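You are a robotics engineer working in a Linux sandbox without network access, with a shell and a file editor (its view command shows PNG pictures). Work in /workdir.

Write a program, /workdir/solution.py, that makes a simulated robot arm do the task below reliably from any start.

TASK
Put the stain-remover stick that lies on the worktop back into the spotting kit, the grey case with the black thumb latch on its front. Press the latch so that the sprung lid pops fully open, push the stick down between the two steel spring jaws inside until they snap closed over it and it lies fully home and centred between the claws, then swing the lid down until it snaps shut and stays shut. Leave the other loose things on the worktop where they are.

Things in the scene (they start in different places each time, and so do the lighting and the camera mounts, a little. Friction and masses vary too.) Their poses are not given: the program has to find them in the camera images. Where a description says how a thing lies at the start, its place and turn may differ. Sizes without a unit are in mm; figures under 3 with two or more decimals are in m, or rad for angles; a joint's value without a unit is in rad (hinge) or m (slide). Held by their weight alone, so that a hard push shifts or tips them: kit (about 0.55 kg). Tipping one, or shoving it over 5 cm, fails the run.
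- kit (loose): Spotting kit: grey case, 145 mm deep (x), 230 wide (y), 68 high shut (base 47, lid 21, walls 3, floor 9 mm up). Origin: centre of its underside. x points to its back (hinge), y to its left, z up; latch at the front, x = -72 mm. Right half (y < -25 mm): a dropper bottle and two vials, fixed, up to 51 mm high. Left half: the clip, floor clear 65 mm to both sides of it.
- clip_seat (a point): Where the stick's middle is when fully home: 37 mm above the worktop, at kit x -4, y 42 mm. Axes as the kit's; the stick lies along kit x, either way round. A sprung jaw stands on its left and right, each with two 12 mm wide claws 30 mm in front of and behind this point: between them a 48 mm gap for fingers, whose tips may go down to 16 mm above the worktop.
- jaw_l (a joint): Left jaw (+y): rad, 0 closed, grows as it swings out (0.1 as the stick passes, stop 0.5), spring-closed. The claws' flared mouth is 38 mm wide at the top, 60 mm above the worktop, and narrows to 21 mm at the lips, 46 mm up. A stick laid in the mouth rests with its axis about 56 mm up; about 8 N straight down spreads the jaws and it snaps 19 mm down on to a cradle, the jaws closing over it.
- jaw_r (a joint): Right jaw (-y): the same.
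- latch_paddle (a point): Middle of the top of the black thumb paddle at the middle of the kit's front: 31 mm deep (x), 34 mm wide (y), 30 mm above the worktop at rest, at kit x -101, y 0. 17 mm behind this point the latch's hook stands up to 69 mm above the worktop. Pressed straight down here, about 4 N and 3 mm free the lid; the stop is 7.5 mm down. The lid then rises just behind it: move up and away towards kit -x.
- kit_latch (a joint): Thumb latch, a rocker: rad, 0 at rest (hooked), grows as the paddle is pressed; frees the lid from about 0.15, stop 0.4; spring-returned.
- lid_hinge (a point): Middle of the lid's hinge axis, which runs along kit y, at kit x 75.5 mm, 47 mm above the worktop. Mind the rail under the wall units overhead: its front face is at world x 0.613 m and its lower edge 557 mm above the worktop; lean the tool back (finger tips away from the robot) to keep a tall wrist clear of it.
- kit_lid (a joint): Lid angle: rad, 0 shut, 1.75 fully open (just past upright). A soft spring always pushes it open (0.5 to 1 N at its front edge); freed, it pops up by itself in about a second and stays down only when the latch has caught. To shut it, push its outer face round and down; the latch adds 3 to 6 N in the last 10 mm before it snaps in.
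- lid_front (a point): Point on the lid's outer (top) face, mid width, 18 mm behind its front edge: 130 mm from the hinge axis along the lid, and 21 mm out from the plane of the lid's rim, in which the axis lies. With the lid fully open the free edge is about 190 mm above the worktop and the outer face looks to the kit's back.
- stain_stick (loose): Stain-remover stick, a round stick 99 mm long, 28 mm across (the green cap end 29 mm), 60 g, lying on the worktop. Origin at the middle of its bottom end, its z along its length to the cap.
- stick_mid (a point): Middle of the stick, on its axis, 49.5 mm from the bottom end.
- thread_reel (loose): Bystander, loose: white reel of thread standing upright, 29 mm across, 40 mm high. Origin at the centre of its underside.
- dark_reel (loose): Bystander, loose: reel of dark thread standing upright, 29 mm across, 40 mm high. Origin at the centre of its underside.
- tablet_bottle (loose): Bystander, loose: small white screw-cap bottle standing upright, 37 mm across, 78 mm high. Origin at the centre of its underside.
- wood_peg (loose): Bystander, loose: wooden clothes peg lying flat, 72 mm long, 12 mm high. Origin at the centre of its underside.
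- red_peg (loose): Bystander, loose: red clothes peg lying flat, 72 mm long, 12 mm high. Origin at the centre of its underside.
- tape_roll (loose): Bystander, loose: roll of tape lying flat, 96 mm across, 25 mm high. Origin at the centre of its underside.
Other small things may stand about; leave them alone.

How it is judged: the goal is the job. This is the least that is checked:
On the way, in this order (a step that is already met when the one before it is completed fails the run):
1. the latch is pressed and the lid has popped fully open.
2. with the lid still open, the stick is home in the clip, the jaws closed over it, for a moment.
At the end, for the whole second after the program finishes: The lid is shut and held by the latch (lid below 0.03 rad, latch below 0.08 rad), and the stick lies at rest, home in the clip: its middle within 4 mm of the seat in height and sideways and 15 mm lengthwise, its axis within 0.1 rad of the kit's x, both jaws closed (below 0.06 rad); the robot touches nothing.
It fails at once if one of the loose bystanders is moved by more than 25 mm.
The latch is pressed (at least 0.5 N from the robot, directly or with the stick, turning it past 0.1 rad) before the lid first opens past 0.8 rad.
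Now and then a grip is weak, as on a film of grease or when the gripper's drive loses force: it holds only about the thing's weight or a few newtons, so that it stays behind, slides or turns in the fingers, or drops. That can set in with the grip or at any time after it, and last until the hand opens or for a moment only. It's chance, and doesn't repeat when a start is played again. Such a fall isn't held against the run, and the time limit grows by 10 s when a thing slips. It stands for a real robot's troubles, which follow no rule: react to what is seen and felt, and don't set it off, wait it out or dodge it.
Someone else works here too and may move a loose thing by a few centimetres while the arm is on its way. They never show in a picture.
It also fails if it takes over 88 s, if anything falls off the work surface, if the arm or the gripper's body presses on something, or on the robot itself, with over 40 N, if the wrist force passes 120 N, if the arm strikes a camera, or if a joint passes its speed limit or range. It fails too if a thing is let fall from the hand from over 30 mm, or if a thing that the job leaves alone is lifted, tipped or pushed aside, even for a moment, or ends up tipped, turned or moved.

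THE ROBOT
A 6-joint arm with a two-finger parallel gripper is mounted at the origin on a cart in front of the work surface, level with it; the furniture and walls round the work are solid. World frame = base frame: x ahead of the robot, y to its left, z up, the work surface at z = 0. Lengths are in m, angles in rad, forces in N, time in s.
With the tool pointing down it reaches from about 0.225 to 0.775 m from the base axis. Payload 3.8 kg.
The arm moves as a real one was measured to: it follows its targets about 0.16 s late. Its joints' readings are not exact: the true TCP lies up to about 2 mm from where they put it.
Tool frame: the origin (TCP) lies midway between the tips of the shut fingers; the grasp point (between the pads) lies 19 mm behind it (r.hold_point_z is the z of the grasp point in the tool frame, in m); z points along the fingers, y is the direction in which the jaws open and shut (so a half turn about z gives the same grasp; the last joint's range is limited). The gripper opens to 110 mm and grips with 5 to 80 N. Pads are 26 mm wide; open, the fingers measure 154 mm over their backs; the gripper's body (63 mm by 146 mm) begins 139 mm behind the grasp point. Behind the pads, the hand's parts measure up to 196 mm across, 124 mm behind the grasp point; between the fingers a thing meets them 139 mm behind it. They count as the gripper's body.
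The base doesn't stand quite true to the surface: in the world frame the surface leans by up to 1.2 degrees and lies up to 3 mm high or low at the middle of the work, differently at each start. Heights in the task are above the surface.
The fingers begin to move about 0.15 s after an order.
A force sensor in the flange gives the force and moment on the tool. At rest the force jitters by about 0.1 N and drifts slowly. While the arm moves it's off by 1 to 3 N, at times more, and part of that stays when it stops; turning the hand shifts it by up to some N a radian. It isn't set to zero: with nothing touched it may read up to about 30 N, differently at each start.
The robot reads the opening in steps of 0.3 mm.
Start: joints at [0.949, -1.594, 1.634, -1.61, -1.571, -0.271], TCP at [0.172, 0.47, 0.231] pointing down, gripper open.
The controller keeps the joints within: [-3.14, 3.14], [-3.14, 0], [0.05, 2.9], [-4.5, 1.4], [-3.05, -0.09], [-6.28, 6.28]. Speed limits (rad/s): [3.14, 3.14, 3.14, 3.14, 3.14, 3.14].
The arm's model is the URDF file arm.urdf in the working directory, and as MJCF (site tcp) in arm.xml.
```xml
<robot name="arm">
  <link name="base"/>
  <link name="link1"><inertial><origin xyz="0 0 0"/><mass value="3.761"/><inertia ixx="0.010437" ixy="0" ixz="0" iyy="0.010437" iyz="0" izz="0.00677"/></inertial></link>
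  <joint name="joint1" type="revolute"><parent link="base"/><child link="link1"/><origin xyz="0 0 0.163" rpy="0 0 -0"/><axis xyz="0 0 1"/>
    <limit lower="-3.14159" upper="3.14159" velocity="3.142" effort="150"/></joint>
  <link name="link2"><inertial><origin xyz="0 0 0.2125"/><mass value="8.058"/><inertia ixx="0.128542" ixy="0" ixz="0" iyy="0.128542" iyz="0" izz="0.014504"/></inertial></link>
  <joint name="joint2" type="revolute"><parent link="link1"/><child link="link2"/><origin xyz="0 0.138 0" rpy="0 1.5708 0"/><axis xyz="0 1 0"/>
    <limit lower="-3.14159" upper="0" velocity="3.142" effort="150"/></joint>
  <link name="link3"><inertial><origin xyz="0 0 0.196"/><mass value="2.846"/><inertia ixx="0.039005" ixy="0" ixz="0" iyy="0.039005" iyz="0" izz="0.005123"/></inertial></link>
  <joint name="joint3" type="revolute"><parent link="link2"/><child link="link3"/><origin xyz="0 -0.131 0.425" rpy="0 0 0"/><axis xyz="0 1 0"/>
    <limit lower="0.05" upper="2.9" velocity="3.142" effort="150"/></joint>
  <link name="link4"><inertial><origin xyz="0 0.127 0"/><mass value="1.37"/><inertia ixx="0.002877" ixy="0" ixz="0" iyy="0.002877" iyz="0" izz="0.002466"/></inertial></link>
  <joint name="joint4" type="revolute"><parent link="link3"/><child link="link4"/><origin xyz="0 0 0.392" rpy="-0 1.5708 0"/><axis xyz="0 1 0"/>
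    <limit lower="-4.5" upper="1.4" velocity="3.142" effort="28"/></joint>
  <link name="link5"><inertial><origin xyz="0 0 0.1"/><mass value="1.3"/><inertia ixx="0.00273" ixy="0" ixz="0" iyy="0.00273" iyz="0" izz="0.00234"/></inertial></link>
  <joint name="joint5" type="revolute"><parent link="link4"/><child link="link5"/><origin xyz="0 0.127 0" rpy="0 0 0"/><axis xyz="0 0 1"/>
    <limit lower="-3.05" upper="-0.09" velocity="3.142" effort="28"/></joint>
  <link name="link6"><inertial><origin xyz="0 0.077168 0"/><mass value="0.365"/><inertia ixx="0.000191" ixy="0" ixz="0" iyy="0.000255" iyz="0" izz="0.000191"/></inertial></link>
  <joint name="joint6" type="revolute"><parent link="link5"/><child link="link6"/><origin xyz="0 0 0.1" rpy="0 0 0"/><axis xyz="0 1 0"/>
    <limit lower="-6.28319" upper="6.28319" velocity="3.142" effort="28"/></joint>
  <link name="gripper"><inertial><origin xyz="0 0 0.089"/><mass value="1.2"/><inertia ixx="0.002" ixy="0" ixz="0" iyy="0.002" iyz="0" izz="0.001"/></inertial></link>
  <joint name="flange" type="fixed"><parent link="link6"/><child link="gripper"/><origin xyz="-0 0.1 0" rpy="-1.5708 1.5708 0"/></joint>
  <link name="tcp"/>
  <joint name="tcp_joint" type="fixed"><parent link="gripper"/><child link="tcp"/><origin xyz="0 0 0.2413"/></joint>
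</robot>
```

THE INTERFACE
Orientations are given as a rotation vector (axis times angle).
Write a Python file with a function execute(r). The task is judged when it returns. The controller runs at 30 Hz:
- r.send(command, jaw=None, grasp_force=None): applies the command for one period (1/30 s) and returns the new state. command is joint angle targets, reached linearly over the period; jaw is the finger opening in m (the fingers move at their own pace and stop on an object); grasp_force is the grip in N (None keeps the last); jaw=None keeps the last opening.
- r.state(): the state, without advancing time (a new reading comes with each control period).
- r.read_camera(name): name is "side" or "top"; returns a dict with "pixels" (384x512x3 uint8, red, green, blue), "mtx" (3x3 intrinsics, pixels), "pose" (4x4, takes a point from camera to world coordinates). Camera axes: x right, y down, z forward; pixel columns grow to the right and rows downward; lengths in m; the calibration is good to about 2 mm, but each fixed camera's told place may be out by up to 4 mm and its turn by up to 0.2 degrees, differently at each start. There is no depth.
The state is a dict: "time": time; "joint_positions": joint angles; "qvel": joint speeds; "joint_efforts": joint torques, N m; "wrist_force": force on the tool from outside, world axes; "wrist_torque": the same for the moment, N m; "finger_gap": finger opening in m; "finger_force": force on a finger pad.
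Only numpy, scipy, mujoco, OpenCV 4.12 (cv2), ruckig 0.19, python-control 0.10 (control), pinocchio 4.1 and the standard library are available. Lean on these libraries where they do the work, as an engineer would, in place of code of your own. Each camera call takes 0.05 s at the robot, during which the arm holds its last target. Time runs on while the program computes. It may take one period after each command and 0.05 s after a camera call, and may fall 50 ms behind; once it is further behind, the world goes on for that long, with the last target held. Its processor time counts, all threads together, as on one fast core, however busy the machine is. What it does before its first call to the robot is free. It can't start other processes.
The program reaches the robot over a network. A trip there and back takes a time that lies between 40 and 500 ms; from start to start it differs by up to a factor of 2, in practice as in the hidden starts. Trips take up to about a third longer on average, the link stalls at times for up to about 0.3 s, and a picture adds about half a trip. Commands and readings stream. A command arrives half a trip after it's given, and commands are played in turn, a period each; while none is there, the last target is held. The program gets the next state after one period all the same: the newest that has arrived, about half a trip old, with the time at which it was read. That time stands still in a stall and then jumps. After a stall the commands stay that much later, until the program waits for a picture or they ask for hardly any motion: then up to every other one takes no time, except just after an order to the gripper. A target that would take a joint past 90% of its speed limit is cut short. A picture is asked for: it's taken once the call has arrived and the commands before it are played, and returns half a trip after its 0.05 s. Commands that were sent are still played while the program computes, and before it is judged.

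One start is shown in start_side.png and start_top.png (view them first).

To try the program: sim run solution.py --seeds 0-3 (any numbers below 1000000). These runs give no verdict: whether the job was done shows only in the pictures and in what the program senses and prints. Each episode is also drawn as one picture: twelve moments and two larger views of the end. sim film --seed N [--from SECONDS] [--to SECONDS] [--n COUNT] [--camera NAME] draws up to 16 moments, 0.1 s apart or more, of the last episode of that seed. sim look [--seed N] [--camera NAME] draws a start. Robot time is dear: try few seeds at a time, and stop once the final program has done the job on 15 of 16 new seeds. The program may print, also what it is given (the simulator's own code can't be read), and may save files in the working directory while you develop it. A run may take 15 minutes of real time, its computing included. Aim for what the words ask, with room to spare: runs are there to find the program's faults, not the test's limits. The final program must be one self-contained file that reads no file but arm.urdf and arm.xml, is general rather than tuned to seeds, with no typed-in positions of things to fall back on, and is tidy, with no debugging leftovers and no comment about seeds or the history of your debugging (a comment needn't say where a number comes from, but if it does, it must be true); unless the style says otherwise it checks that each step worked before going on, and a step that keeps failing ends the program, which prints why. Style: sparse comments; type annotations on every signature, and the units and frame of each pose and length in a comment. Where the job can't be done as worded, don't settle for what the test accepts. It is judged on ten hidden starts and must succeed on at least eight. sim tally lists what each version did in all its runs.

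```bash
cd /workdir; ls -la; cat arm.xml; sim --help; nproc
```

View /workdir/start_side.png

View /workdir/start_top.png

```text
total 548
drwxr-xr-x  3 agent agent   4096 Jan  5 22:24 .
drwxr-xr-x 23 root  root    4096 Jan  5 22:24 ..
-rw-r--r--  1 agent agent   2853 Jan  1  1970 arm.urdf
-rw-r--r--  1 agent agent   1907 Jan  1  1970 arm.xml
drwxr-xr-x  2 agent agent   4096 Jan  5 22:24 pics
-rw-r--r--  1 agent agent 262966 Jan  1  1970 start_side.png
-rw-r--r--  1 agent agent 270737 Jan  1  1970 start_top.png
<mujoco model="arm">
  <compiler angle="radian" eulerseq="XYZ"/>
  <worldbody>
    <body name="link1" pos="0 0 0.163" euler="0 0 -0">
      <joint name="joint1" axis="0 0 1" range="-3.14159 3.14159" armature="2.93"/>
      <inertial pos="0 0 0" mass="3.761" fullinertia="0.010437 0.010437 0.00677 0 0 0"/>
      <body name="link2" pos="0 0.138 0" euler="0 1.5708 0">
        <joint name="joint2" axis="0 1 0" range="-3.14159 0" armature="2.94"/>
        <inertial pos="0 0 0.2125" mass="8.058" fullinertia="0.128542 0.128542 0.014504 0 0 0"/>
        <body name="link3" pos="0 -0.131 0.425" euler="0 0 0">
          <joint name="joint3" axis="0 1 0" range="0.05 2.9" armature="2.6"/>
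          <inertial pos="0 0 0.196" mass="2.846" fullinertia="0.039005 0.039005 0.005123 0 0 0"/>
          <body name="link4" pos="0 0 0.392" euler="-0 1.5708 0">
            <joint name="joint4" axis="0 1 0" range="-4.5 1.4" armature="0.307"/>
            <inertial pos="0 0.127 0" mass="1.37" fullinertia="0.002877 0.002877 0.002466 0 0 0"/>
            <body name="link5" pos="0 0.127 0" euler="0 0 0">
              <joint name="joint5" axis="0 0 1" range="-3.05 -0.09" armature="0.302"/>
              <inertial pos="0 0 0.1" mass="1.3" fullinertia="0.00273 0.00273 0.00234 0 0 0"/>
              <body name="link6" pos="0 0 0.1" euler="0 0 0">
                <joint name="joint6" axis="0 1 0" range="-6.28319 6.28319" armature="0.292"/>
                <inertial pos="0 0.077168 0" mass="0.365" fullinertia="0.000191 0.000255 0.000191 0 0 0"/>
                <body name="gripper" pos="-0 0.1 0" euler="-1.5708 1.5708 0">
                  <inertial pos="0 0 0.089" mass="1.2" diaginertia="0.002 0.002 0.001"/>
                  <site name="tcp" pos="0 0 0.2413"/>
                </body>
              </body>
            </body>
          </body>
        </body>
      </body>
    </body>
  </worldbody>
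</mujoco>usage: sim [-h] {run,look,film,tally} ...

positional arguments:
  {run,look,film,tally}

options:
  -h, --help            show this help message and exit
4
```

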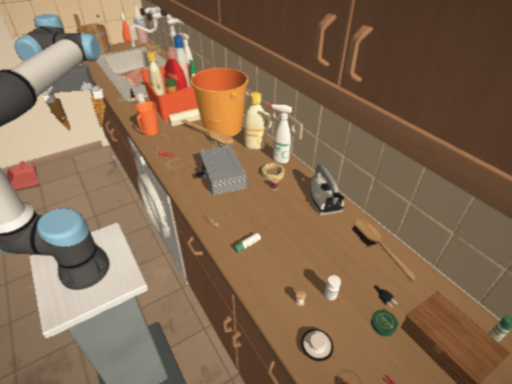

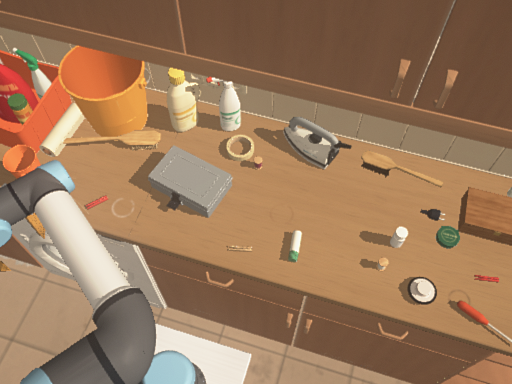

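```bash
cd /workdir; for c in run look film tally; do sim $c --help; done; ls pics; sim look --seed 1; python -c "import matplotlib, PIL; print('ok')"; python -V
```

```text
usage: sim run [-h] [--seeds SEEDS] [--film] program

positional arguments:
  program

options:
  -h, --help     show this help message and exit
  --seeds SEEDS
  --film
usage: sim look [-h] [--seed SEED] [--camera CAMERA]

options:
  -h, --help       show this help message and exit
  --seed SEED
  --camera CAMERA
usage: sim film [-h] [--seed SEED] [--from START] [--to STOP] [--n N]
                [--camera CAMERA]

options:
  -h, --help       show this help message and exit
  --seed SEED
  --from START
  --to STOP
  --n N
  --camera CAMERA
usage: sim tally [-h] [program]

positional arguments:
  program

options:
  -h, --help  show this help message and exit
picture: /workdir/pics/look_1.png
ok
Python 3.13.15
```

```bash
cd /workdir; mkdir -p data; cat > grab.py <<'E'
import numpy as np, pickle, time, os
def execute(r):
    s=r.state()
    d={'s':s}
    for n in('top','side'):
        d[n]=r.read_camera(n); print(r.state()['time'])
    d['top2']=r.read_camera('top')
    print(s, r.hold_point_z)
    for n in('top','side'): print(d[n]['mtx'],d[n]['pose'])
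    tag='%08d'%int(abs(d['top']['pose'][0,3])*1e8%1e8)
    print('TAG',tag)
    pickle.dump(d,open('data/start_%s.pkl'%tag,'wb'))
E
sim run grab.py --seeds 0-7 > g.log; head -50 g.log; grep -i -E "seed|TAG" g.log; ls data pics
```

View /workdir/pics/look_1.png

```text
seed 0: ran (1.68 s)
  peaks (forces smoothed over 0.04 s; joint_speed as a share of its limit): {'wrist_N': 0.02, 'joint_speed': 0.0}
  printed:
    0.1
    0.2167
    {'time': 0.0, 'joint_positions': array([ 0.948696, -1.594308,  1.633812, -1.610292, -1.5708  , -0.27132 ]), 'qvel': array([ 0.00031959, -0.00033725, -0.00100648, -0.00043643, -0.00087308,
            0.00041405]), 'joint_efforts': array([-1.66442951e-02, -2.38250562e+01, -2.45315318e+01, -2.79372759e+00,
           -1.61085843e-02,  2.73145310e-03]), 'wrist_force': array([  6.00483606,  10.92761969, -18.26461556]), 'wrist_torque': array([ 0.47605479, -0.06344175,  0.11904426]), 'finger_force': 0.0, 'finger_gap': 0.11046600000000001} -0.0189
    [[515.29138762   0.         253.63015644]
     [  0.         515.29138762 191.32544219]
     [  0.           0.           1.        ]] [[ 0.30631071 -0.82133809  0.48122499 -0.16589337]
     [-0.95190044 -0.26019035  0.16182254 -0.25819311]
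     [-0.00770091 -0.50764625 -0.86153118  1.47858505]
     [ 0.          0.          0.          1.        ]]
    [[342.19451793   0.         248.93893339]
     [  0.         342.19451793 187.59334252]
     [  0.           0.           1.        ]] [[ 0.83371183 -0.37050902  0.40944798  0.06445191]
     [-0.55167621 -0.52658338  0.6468101  -0.86846026]
     [-0.02404048 -0.76513594 -0.64341981  0.91740506]
     [ 0.          0.          0.          1.        ]]
    TAG 16589337
seed 1: ran (1.67 s)
  peaks (forces smoothed over 0.04 s; joint_speed as a share of its limit): {'wrist_N': 0.03, 'joint_speed': 0.0}
  printed:
    0.0917
    0.2333
    {'time': 0.0, 'joint_positions': array([ 0.948708, -1.594296,  1.6338  , -1.610304, -1.5708  , -0.271296]), 'qvel': array([-0.00025006,  0.00032771, -0.00072499, -0.00077972,  0.00086916,
            0.00076808]), 'joint_efforts': array([-4.82405046e-01, -2.30018156e+01, -2.45947057e+01, -2.84357071e+00,
           -2.47885336e-02,  6.18796105e-03]), 'wrist_force': array([  1.45776041, -10.85516077,  -4.72158345]), 'wrist_torque': array([ 0.01290182, -0.0509451 ,  0.12850734]), 'finger_force': 0.0, 'finger_gap': 0.11046600000000001} -0.0189
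    [[515.29138762   0.         253.63015644]
     [  0.         515.29138762 191.32544219]
     [  0.           0.           1.        ]] [[ 0.28526074 -0.84574869  0.45092733 -0.13961534]
     [-0.9583245  -0.24407298  0.14846728 -0.25154376]
     [-0.01550683 -0.47448659 -0.88012613  1.4881659 ]
     [ 0.          0.          0.          1.        ]]
    [[342.19451793   0.         248.93893339]
     [  0.         342.19451793 187.59334252]
     [  0.           0.           1.        ]] [[ 0.84209858 -0.38056589  0.38215126  0.0974316 ]
     [-0.53891261 -0.56610337  0.62377895 -0.8519533 ]
     [-0.02105187 -0.7312295  -0.6818066   0.95640302]
     [ 0.          0.          0.          1.        ]]
    TAG 13961533
seed 2: ran (1.85 s)
  peaks (forces smoothed over 0.04 s; joint_speed as a share of its limit): {'wrist_N': 0.03, 'joint_speed': 0.0}
  printed:
    0.2167
    0.375
    {'time': 0.0, 'joint_positions': array([ 0.94872 , -1.594296,  1.633812, -1.610292, -1.570812, -0.271284]), 'qvel': array([-0.00017158, -0.00029214,  0.00017116,  0.00058026, -0.00020733,
           -0.00059719]), 'joint_efforts': array([ 9.38390392e-02, -2.40322610e+01, -2.45155419e+01, -2.78221533e+00,
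           -1.14045099e-02, -4.80071410e-03]), 'wrist_force': array([ -0.45445255,  -3.77675454, -15.79064109]), 'wrist_torque': array([-0.07279333, -0.22143897,  0.05572298]), 'finger_force': 0.0, 'finger_gap': 0.11046600000000001} -0.0189
seed 0: ran (1.68 s)
    TAG 16589337
seed 1: ran (1.67 s)
    TAG 13961533
seed 2: ran (1.85 s)
    TAG 18491201
seed 3: ran (1.65 s)
    TAG 19369322
seed 4: ran (1.72 s)
    TAG 14500056
seed 5: ran (1.95 s)
    TAG 18802555
seed 6: ran (1.77 s)
    TAG 15842117
seed 7: ran (1.81 s)
    TAG 17607905
data:
start_13961533.pkl
start_14500056.pkl
start_15842117.pkl
start_16589337.pkl
start_17607905.pkl
start_18491201.pkl
start_18802555.pkl
start_19369322.pkl

pics:
look_1.png
```

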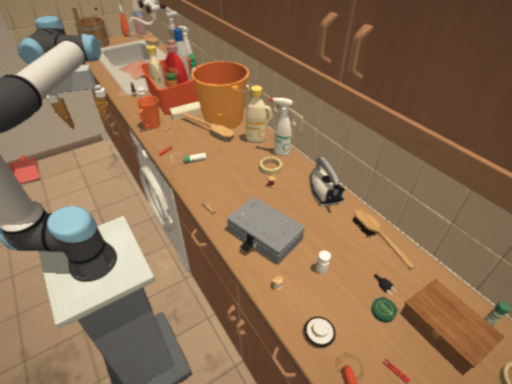

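```bash
cd /workdir; i=0; for t in $(grep TAG g.log | awk '{print $2}'); do mv data/start_$t.pkl data/s$i.pkl; i=$((i+1)); done
cat > mont.py <<'E'
import pickle,numpy as np,cv2
D=[pickle.load(open(f'data/s{i}.pkl','rb')) for i in range(8)]
for n in('top','side'):
    im=[d[n]['pixels'] for d in D]+[np.zeros((384,512,3),np.uint8)]
    cv2.imwrite(f'm_{n}.png',np.vstack([np.hstack(im[k*3:k*3+3]) for k in range(3)])[...,::-1])
d=D[0];print((d['top']['pixels'].astype(float)-d['top2']['pixels']).std())
E
python mont.py
```

View /workdir/m_top.png

View /workdir/m_side.png

```text
1.142998418999488
```

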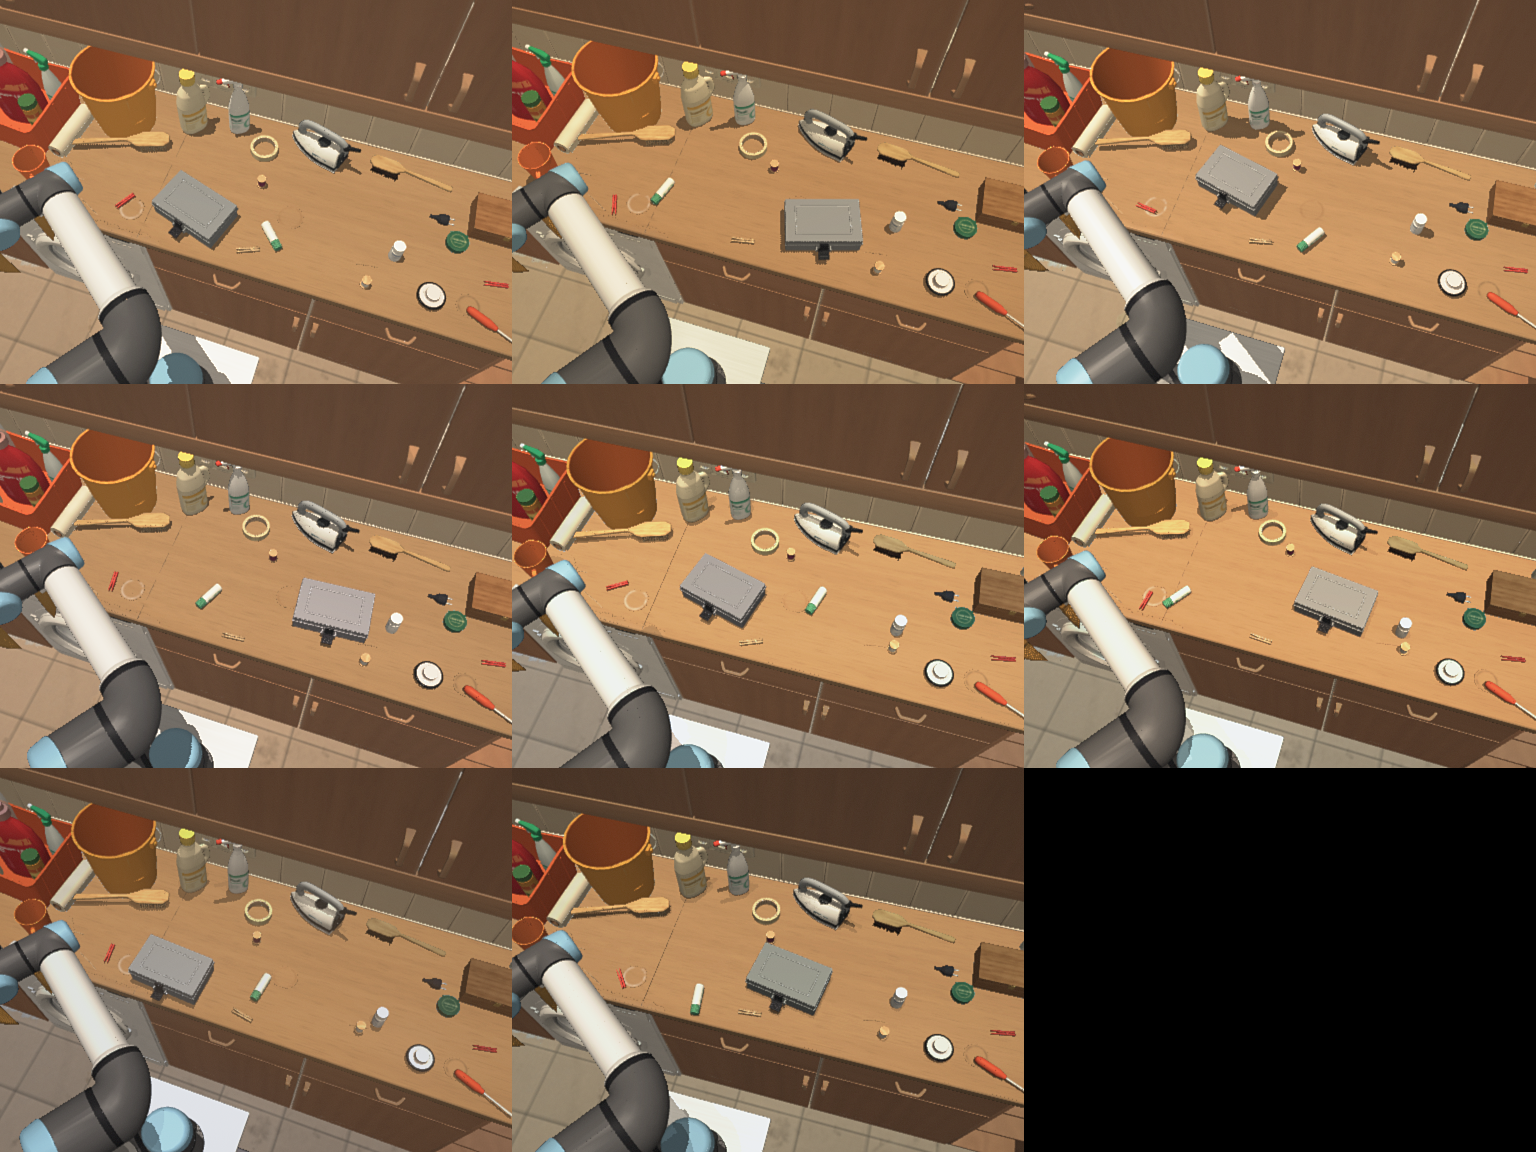

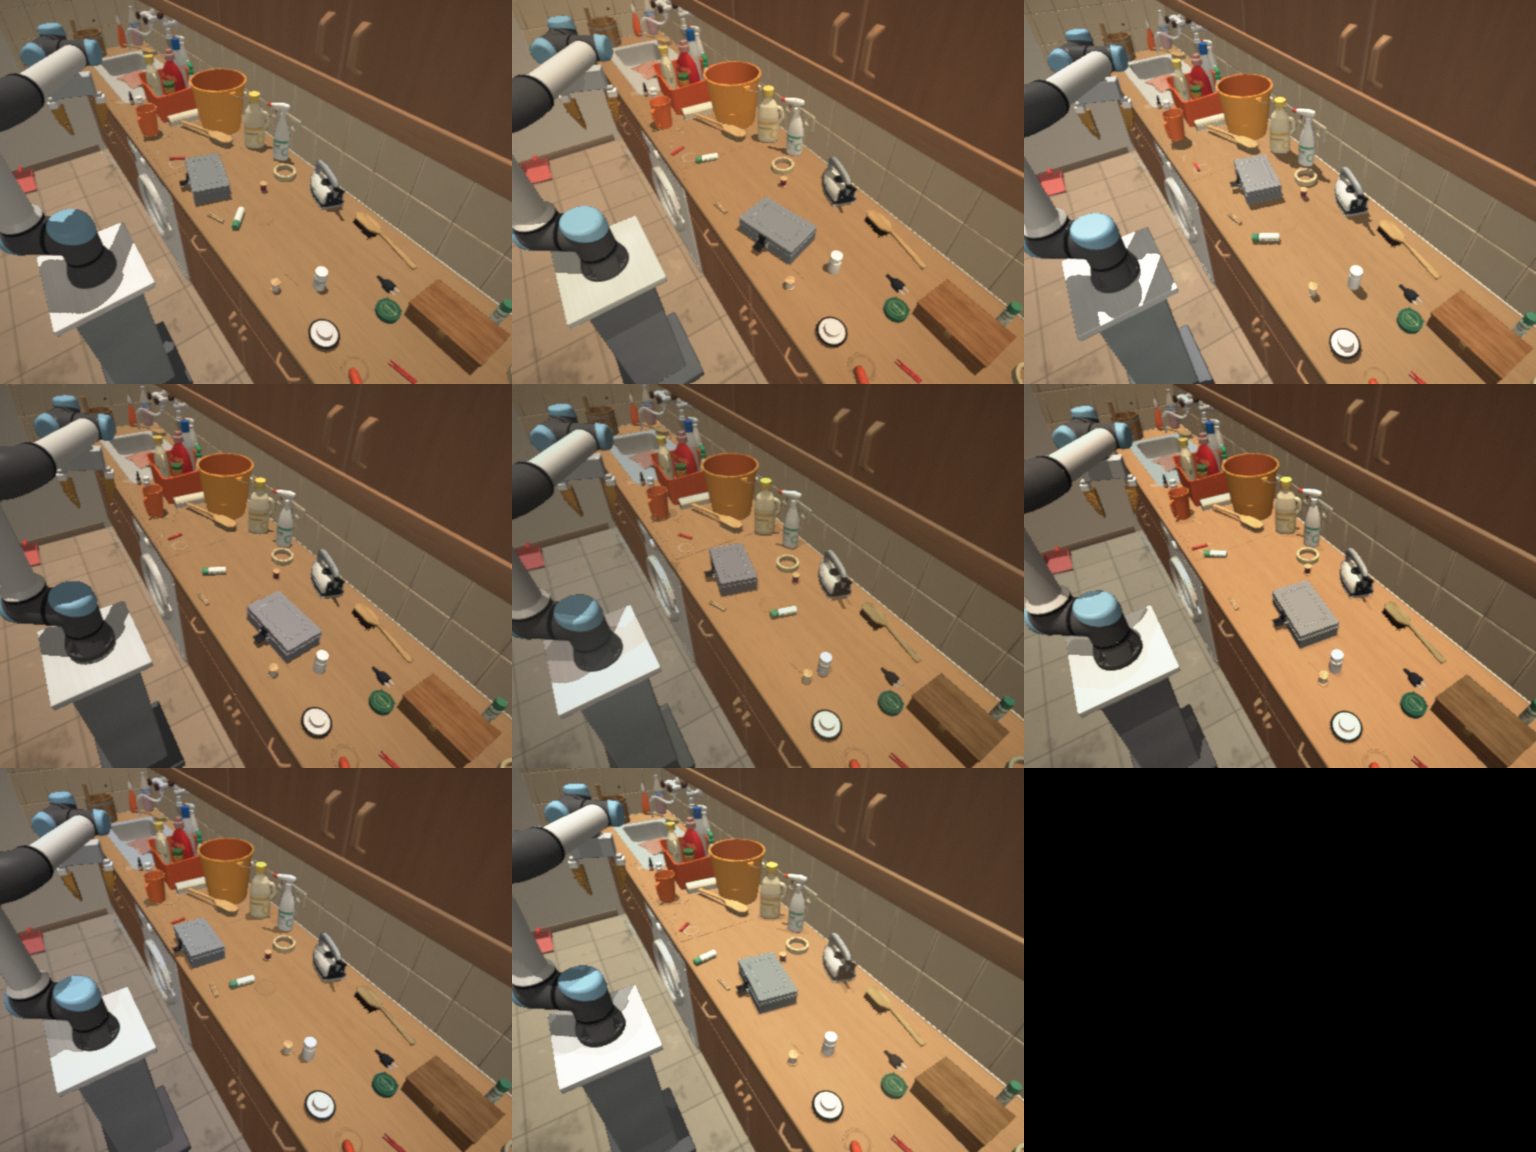

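```bash
cd /workdir; cat > ut.py <<'E'
import pickle,numpy as np,cv2
def load(i): return pickle.load(open(f'data/s{i}.pkl','rb'))
def proj(c,P):
    T=c['pose'];p=(np.asarray(P)-T[:3,3])@T[:3,:3]@c['mtx'].T
    return p[...,:2]/p[...,2:]
def ortho(c,z,x0=.2,x1=.95,y0=-.65,y1=.65,res=.001):
    X,Y=np.meshgrid(np.arange(x1,x0,-res),np.arange(y1,y0,-res),indexing='ij')
    uv=proj(c,np.stack([X,Y,0*X+z],-1)).astype(np.float32)
    return cv2.remap(c['pixels'],uv[...,0],uv[...,1],cv2.INTER_CUBIC)
E
cat > a.py <<'E'
from ut import *
d=load(0);o=[]
for n in('top','side'):
    im=ortho(d[n],0).copy()
    for x in np.arange(.3,.95,.1):
        v=int((.95-x)*1000);cv2.line(im,(0,v),(1300,v),(0,0,255),1);cv2.putText(im,'%.1f'%x,(0,v),0,.6,(255,255,255),2)
    for y in np.arange(-.6,.65,.1):
        u=int((.65-y)*1000);cv2.line(im,(u,0),(u,750),(0,0,255),1);cv2.putText(im,'%.1f'%y,(u,740),0,.6,(255,255,255),2)
    o.append(im)
cv2.imwrite('a.png',np.vstack(o)[...,::-1])
o=[]
for i,(a,b) in {0:((215,215),(220,190)),1:((310,225),(265,230)),2:((250,205),(240,205))}.items():
    d=load(i)
    o.append(np.hstack([cv2.resize(d[n]['pixels'][c[1]-45:c[1]+45,c[0]-75:c[0]+75],None,fx=5,fy=5,interpolation=cv2.INTER_NEAREST) for n,c in(('top',a),('side',b))]))
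cv2.imwrite('b.png',np.vstack(o)[...,::-1])
E
python a.py
```

View /workdir/a.png

View /workdir/b.png

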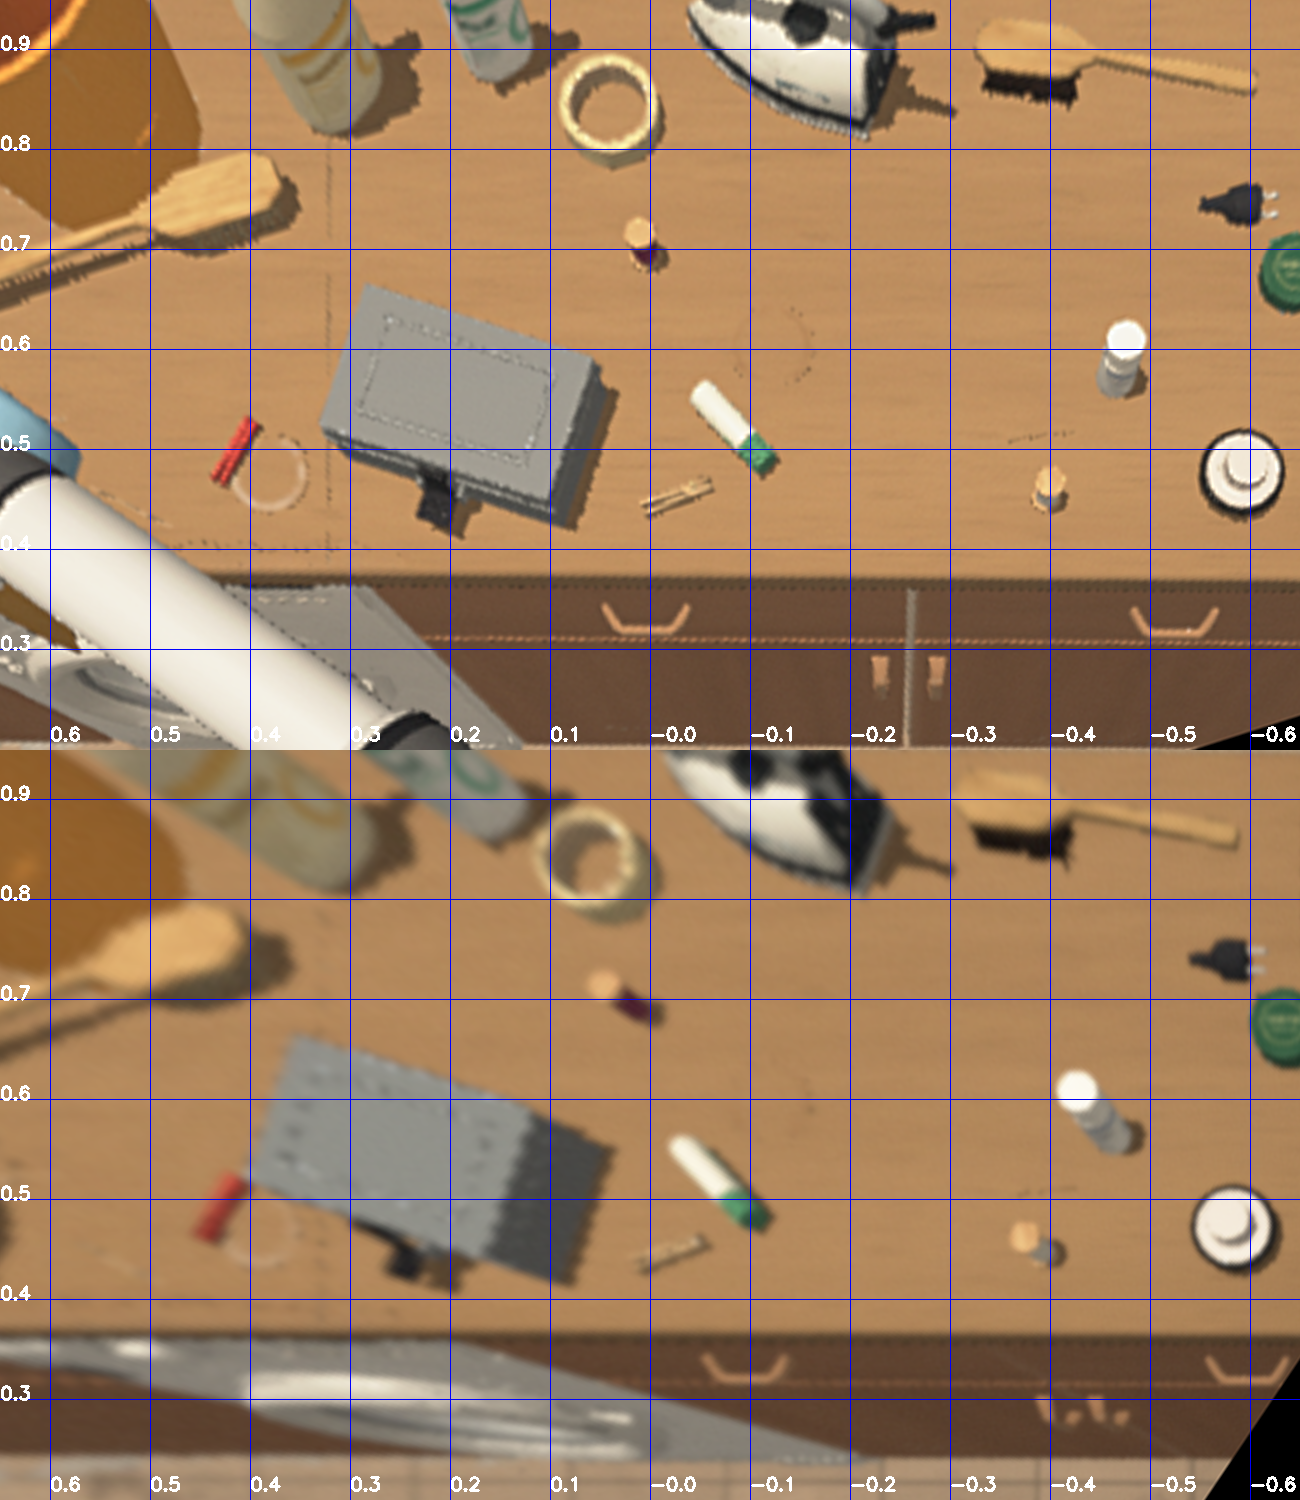

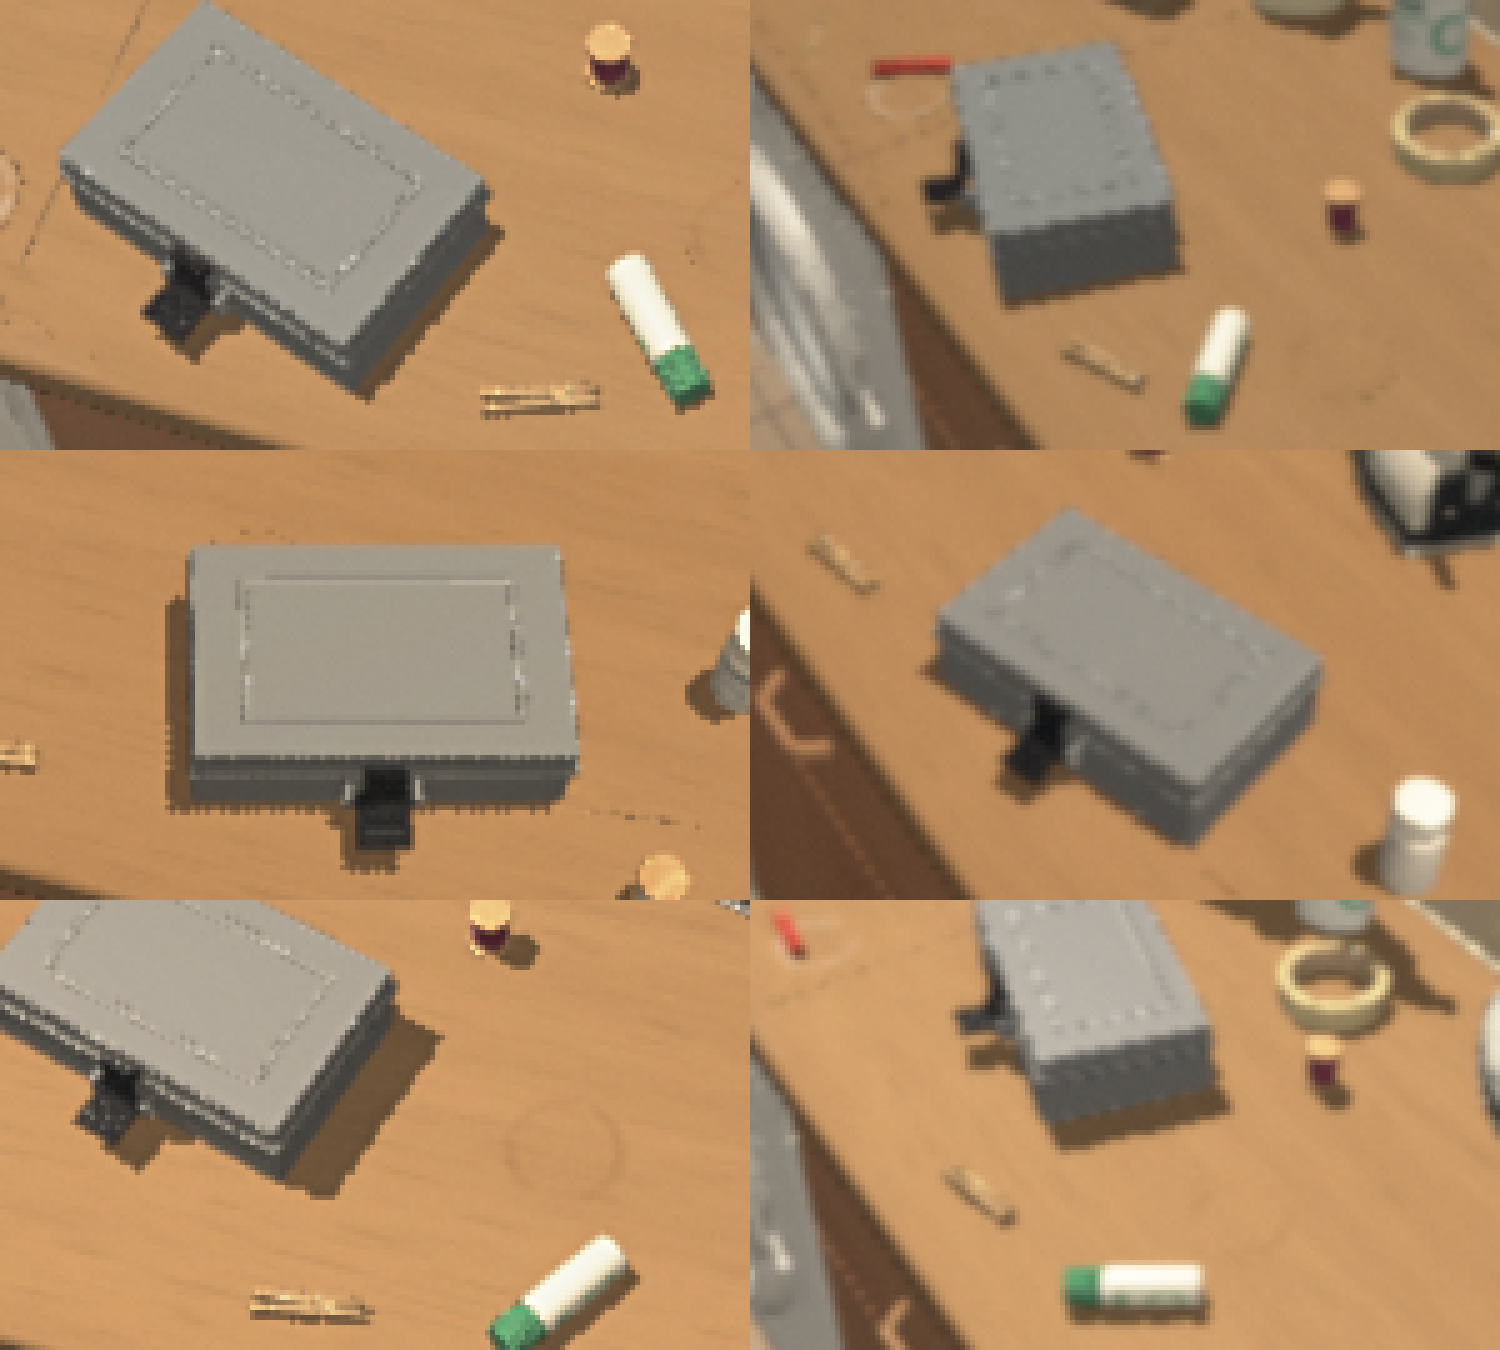

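```bash
cd /workdir; sim run grab.py --seeds 8-19 > g2.log; i=8; for t in $(grep TAG g2.log | awk '{print $2}'); do mv data/start_$t.pkl data/s$i.pkl; i=$((i+1)); done; grep -h -A2 printed g.log g2.log | grep -v -e printed -e '--' | xargs
cat > vis.py <<'E'
import cv2, numpy as np
from itertools import product
from scipy.spatial.transform import Rotation
from scipy.ndimage import map_coordinates
from ut import *
def rot(axis,a): return Rotation.from_euler(axis,a).as_matrix()
def box(lo,hi): return np.array(list(product(*zip(lo,hi))),float)
HINGE=np.array([.0755,0,.047])
def kit_parts(lid):
    base=box((-.0725,-.115,0),(.0725,.115,.047))
    l=(box((-.0725,-.115,.047),(.0725,.115,.068))-HINGE)@rot('y',lid).T+HINGE
    return [base,l]
def samp(im,uv):
    sh=uv.shape[:-1]
    return map_coordinates(im,[uv[...,1].ravel(),uv[...,0].ravel()],order=1,mode='nearest').reshape(sh)
def prep(c):
    p=c['pixels'].astype(np.float32);c=dict(c)
    c['warm']=p[...,0]-p[...,2]; c['sat']=c['warm']/(p.sum(2)+1)
    c['grey']=((c['sat']<.13)&(abs(p[...,0]-p[...,1])<25)&(p.max(2)<225)).astype(np.float32)
    return c
def coarse(cs):
    pts=np.array([(x,y,z) for x in np.linspace(-.068,.068,5) for y in np.linspace(-.11,.11,7) for z in(.005,.064)])
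    g=np.array(list(product(np.arange(.42,.76,.008),np.arange(-.5,.5,.008),[0])))
    for c in cs:
        for o in ((0,0,.06),(.04,0,.06),(-.04,0,.06),(0,.04,.06),(0,-.04,.06)): g=g[samp(c['grey'],proj(c,g+o))>.5]
    best=(-1,)
    for yaw in np.arange(-1.5,1.5,.06):
        P=g[:,None]+pts@rot('z',yaw).T
        s=sum(samp(cv2.GaussianBlur(c['grey'],(0,0),1.5),proj(c,P)).mean(1) for c in cs)/2
        if s.max()>best[0]: best=(s.max(),np.r_[g[s.argmax()],yaw])
    return best
def place(p,P): return P@rot('z',p[3]).T+p[:3]
def edges(c,parts,p,reach):
    hs=[];out=[];nn=[]
    for V in parts:
        uv=proj(c,place(p,V)).astype(np.float32);i=cv2.convexHull(uv,returnPoints=False).ravel();hs.append((V[i],uv[i]))
    for k,(V,uv) in enumerate(hs):
        for a in range(len(V)):
            d=uv[a]-uv[a-1];L=np.linalg.norm(d);n=np.array([d[1],-d[0]])/L
            for t in np.arange(1.5,L-1,1.5)/L:
                q=uv[a-1]+t*d+n*1.5
                if any(cv2.pointPolygonTest(h[1],tuple(map(float,q)),False)>0 for h in hs):continue
                out.append(V[a-1]+t*(V[a]-V[a-1]));nn.append(n)
    P=np.array(out);n=np.array(nn);uv=proj(c,place(p,P))
    s=np.arange(-reach,reach+.01,.25);G=uv[:,None]+s[:,None]*n[:,None]
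    w=samp(c['warm'],G);sat=samp(c['sat'],G)
    lo=w[:,:3].mean(1);hi=w[:,-3:].mean(1)
    ok=(sat[:,0]<.13)&(sat[:,-1]>.16)&(hi-lo>20)
    al=np.clip((w-lo[:,None])/np.maximum(hi-lo,1)[:,None],0,1)
    off=(0.5-np.clip((al-.5)*2+.5,0,1).mean(1))*len(s)*.25
    return P[ok],n[ok],(uv+off[:,None]*n)[ok]
from scipy.optimize import least_squares
def fit(cs,parts,p,free):
    p=p.copy()
    for reach in(5,3,2.5):
        E=[edges(c,parts,p,reach) for c in cs]
        def f(v):
            q=p.copy();q[free]=v
            return np.concatenate([((proj(c,place(q,P))-t)*n).sum(1) for c,(P,n,t) in zip(cs,E)])
        r=least_squares(f,p[free],loss='soft_l1',f_scale=.4,x_scale=.01);p[free]=r.x
    return p,r.fun,E
if __name__=='__main__':
    np.set_printoptions(precision=4,suppress=True,linewidth=200);o=[]
    for i in range(20):
        d=load(i);cs=[prep(d[n]) for n in('top','side')]
        s,p=coarse(cs);pj,r,E=fit(cs,kit_parts(0),p,[0,1,2,3])
        one=[fit([c],kit_parts(0),pj,[0,1,3]) for c in cs]
        print(i,round(s,2),pj,one[0][0]-one[1][0],[(len(x[1]),round(x[1].mean(),2),round(x[1].std(),2)) for x in one])
        if i<3:
            row=[]
            for c,(p,r,E) in zip(cs,one):
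                u=proj(c,p[:3]+[0,0,.03]).astype(int)-[55,37];im=cv2.resize(c['pixels'][u[1]:u[1]+74,u[0]:u[0]+110],None,fx=7,fy=7,interpolation=cv2.INTER_CUBIC)
                for col,Q in(((255,0,0),E[0][2]),((0,0,255),proj(c,place(p,E[0][0])))):
                    for q in Q: cv2.circle(im,tuple(((q-u+.5)*7).astype(int).tolist()),1,col,-1)
                row.append(im)
            o.append(np.hstack(row))
    cv2.imwrite('a.png',np.vstack(o)[...,::-1])
E
python vis.py | sed 's/np.float64//g'
```

View /workdir/a.png

```text
0.1 0.2167 0.0917 0.2333 0.2167 0.375 0.1 0.2167 0.1167 0.2583 0.1083 0.4667 0.125 0.2833 0.1167 0.3 0.1 0.2417 0.1167 0.2667 0.1083 0.2167 0.1167 0.2583 0.1083 0.275 0.1083 0.2333 0.0917 0.2167 0.1083 0.225 0.1 0.225 0.1333 0.3 0.1167 0.25 0.2417 0.3917
0 0.93 [ 0.5157  0.1629  0.0126 -0.3152] [ 0.0067  0.009   0.     -0.0124] [(148, (0.22), (0.41)), (132, (-0.35), (0.49))]
1 0.92 [ 0.5483 -0.2062 -0.0104  0.2842] [-0.0052  0.0015  0.      0.0061] [(206, (-0.59), (0.46)), (131, (-0.19), (0.19))]
2 0.93 [ 0.6241  0.1434  0.008  -0.2678] [ 0.0031 -0.0006  0.     -0.0093] [(140, (0.27), (0.26)), (99, (0.03), (0.34))]
3 0.92 [ 0.5822 -0.2707 -0.0048  0.0528] [-0.001   0.0001  0.      0.0012] [(201, (-0.22), (0.49)), (134, (0.18), (0.27))]
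4 0.91 [ 0.5563  0.1049  0.0024 -0.2715] [-0.0042 -0.0011  0.      0.0002] [(148, (0.14), (0.29)), (114, (-0.17), (0.4))]
5 0.9 [ 0.5949 -0.2047  0.0006 -0.1469] [-0.0026 -0.0008  0.      0.0018] [(199, (0.11), (0.56)), (128, (0.23), (0.29))]
6 0.93 [ 0.4865  0.2267  0.0086 -0.0821] [-0.0033 -0.0017  0.      0.009 ] [(145, (0.19), (0.29)), (97, (0.07), (0.26))]
7 0.92 [ 0.573  -0.1056 -0.0009 -0.1793] [ 0.0055 -0.0003  0.     -0.0002] [(150, (0.1), (0.26)), (115, (0.11), (0.27))]
8 0.9 [ 0.5439  0.2736 -0.0079  0.1818] [-0.0013  0.0008  0.      0.0053] [(145, (-0.05), (0.33)), (96, (-0.04), (0.25))]
9 0.9 [ 0.5281 -0.132   0.0078  0.1754] [0.0102 0.0012 0.     0.0032] [(203, (-0.13), (0.46)), (115, (0.38), (0.26))]
10 0.91 [ 0.6316  0.1135  0.0072 -0.2304] [ 0.0021 -0.0015  0.      0.0022] [(143, (0.34), (0.24)), (104, (0.13), (0.26))]
11 0.91 [ 0.5153  0.2705 -0.0027 -0.2971] [-0.0101 -0.0049  0.     -0.0082] [(146, (0.38), (0.32)), (119, (-0.28), (0.53))]
12 0.93 [ 0.494  -0.2944  0.0069 -0.2056] [ 0.0033 -0.0001  0.     -0.0047] [(209, (-0.12), (0.45)), (143, (0.4), (0.33))]
13 0.93 [ 0.5874 -0.1484  0.0021 -0.1563] [ 0.0055 -0.0002  0.      0.0051] [(175, (-0.01), (0.47)), (125, (0.21), (0.26))]
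14 0.93 [ 0.6351 -0.1279 -0.0098  0.2377] [-0.0007  0.0013  0.     -0.0007] [(195, (-0.54), (0.61)), (124, (0.03), (0.21))]
15 0.91 [ 0.5855  0.1684 -0.0049 -0.2953] [-0.0005  0.0007  0.     -0.0038] [(142, (-0.04), (0.27)), (127, (-0.45), (0.55))]
16 0.93 [ 0.5244 -0.339   0.0068 -0.096 ] [-0.0019 -0.0003  0.      0.0007] [(208, (-0.27), (0.53)), (145, (0.23), (0.3))]
17 0.92 [ 0.5557  0.1851 -0.0016 -0.091 ] [0.0014 0.0018 0.     0.0069] [(145, (-0.09), (0.34)), (95, (-0.21), (0.22))]
18 0.92 [ 0.541  -0.1382  0.001  -0.2664] [-0.0008 -0.0003  0.     -0.0064] [(150, (0.16), (0.36)), (122, (-0.05), (0.28))]
19 0.92 [ 0.6229 -0.1712 -0.009  -0.284 ] [-0.0008 -0.0003  0.     -0.0025] [(146, (0.1), (0.27)), (116, (0.01), (0.22))]
```

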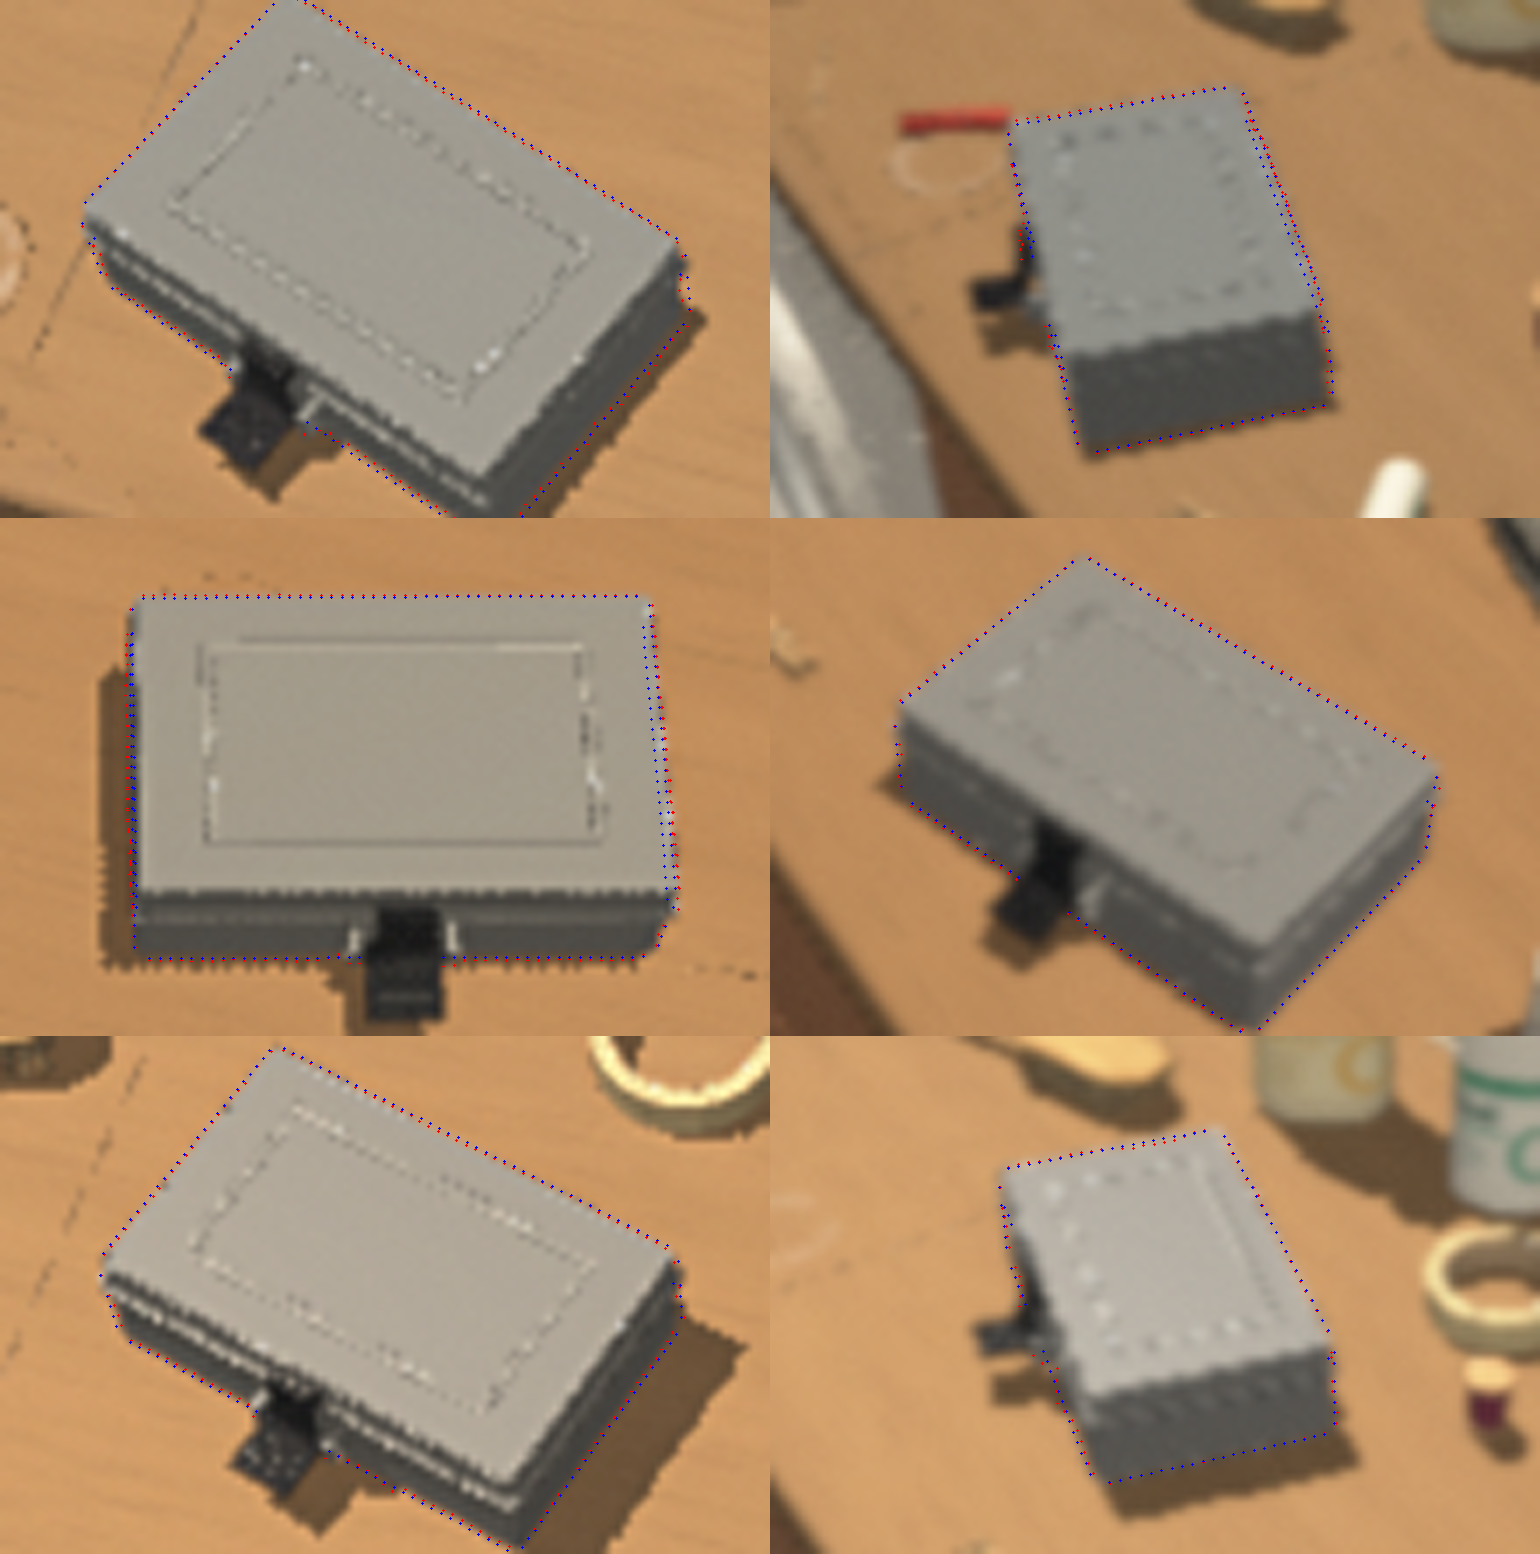

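```bash
cd /workdir; cat > mot.py <<'E'
import mujoco, numpy as np
from scipy.spatial.transform import Rotation
DT=1/30
def rot(axis,a): return Rotation.from_euler(axis,a).as_matrix()
def pose(p,R):
    T=np.eye(4);T[:3,:3]=R;T[:3,3]=p;return T
def tool(yaw,lean=0,spin=0): return rot('z',yaw)@rot('y',-lean)@rot('z',spin)@np.diag([-1.,1,-1])
class Arm:
    def __init__(s,r):
        s.m=mujoco.MjModel.from_xml_path('arm.xml');s.d=mujoco.MjData(s.m);s.r=r
        if r: s.s=r.state();s.q=s.s['joint_positions'].copy();s.log=[]
    def fk(s,q):
        s.d.qpos[:]=q;mujoco.mj_kinematics(s.m,s.d);return pose(s.d.site_xpos[0],s.d.site_xmat[0].reshape(3,3))
    def ik(s,T,q):
        J=np.zeros((6,6))
        for _ in range(40):
            C=s.fk(q);e=np.r_[T[:3,3]-C[:3,3],Rotation.from_matrix(T[:3,:3]@C[:3,:3].T).as_rotvec()]
            if abs(e).max()<1e-6:break
            mujoco.mj_comPos(s.m,s.d);mujoco.mj_jacSite(s.m,s.d,J[:3],J[3:],0);q=q+np.clip(np.linalg.solve(J,e),-.3,.3)
        return q
    def send(s,q,**k): s.q=q;s.s=s.r.send(q,**k);s.log.append((q,s.s))
    def wait(s,t,**k):
        for _ in range(round(t/DT)): s.send(s.q,**k);k={}
    def move(s,T,t):
        A=s.fk(s.q);w=Rotation.from_matrix(T[:3,:3]@A[:3,:3].T).as_rotvec();n=round(t/DT)
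        for u in np.arange(1,n+1)/n:
            u=u**3*(10-15*u+6*u*u);s.send(s.ik(pose(A[:3,3]+u*(T-A)[:3,3],Rotation.from_rotvec(u*w).as_matrix()@A[:3,:3]),s.q))
E
cat > e1.py <<'E'
import sys;sys.path.insert(0,'/workdir')
from mot import *
import pickle
def execute(r):
    a=Arm(r);print(a.fk(a.q).round(3));P=[]
    def snap(): a.wait(.4);P.append({'s':a.s,'top':r.read_camera('top'),'side':r.read_camera('side')})
    a.move(pose([.40,.15,.3],tool(0)),2.5)
    a.move(pose([.36,-.42,.42],tool(-.55)),3);snap()
    a.move(pose([.36,-.42,.42],tool(1.02)),1.8);snap()
    a.wait(1.5,jaw=0.);snap()
    pickle.dump((P,a.log),open('data/e1.pkl','wb'))
E
python -c "
from mot import *
a=Arm(None);print(a.fk([0.949, -1.594, 1.634, -1.61, -1.571, -0.271]).round(2))"
```

```text
[[-0.34 -0.94 -0.    0.17]
 [-0.94  0.34 -0.    0.47]
 [ 0.    0.   -1.    0.23]
 [ 0.    0.    0.    1.  ]]
```

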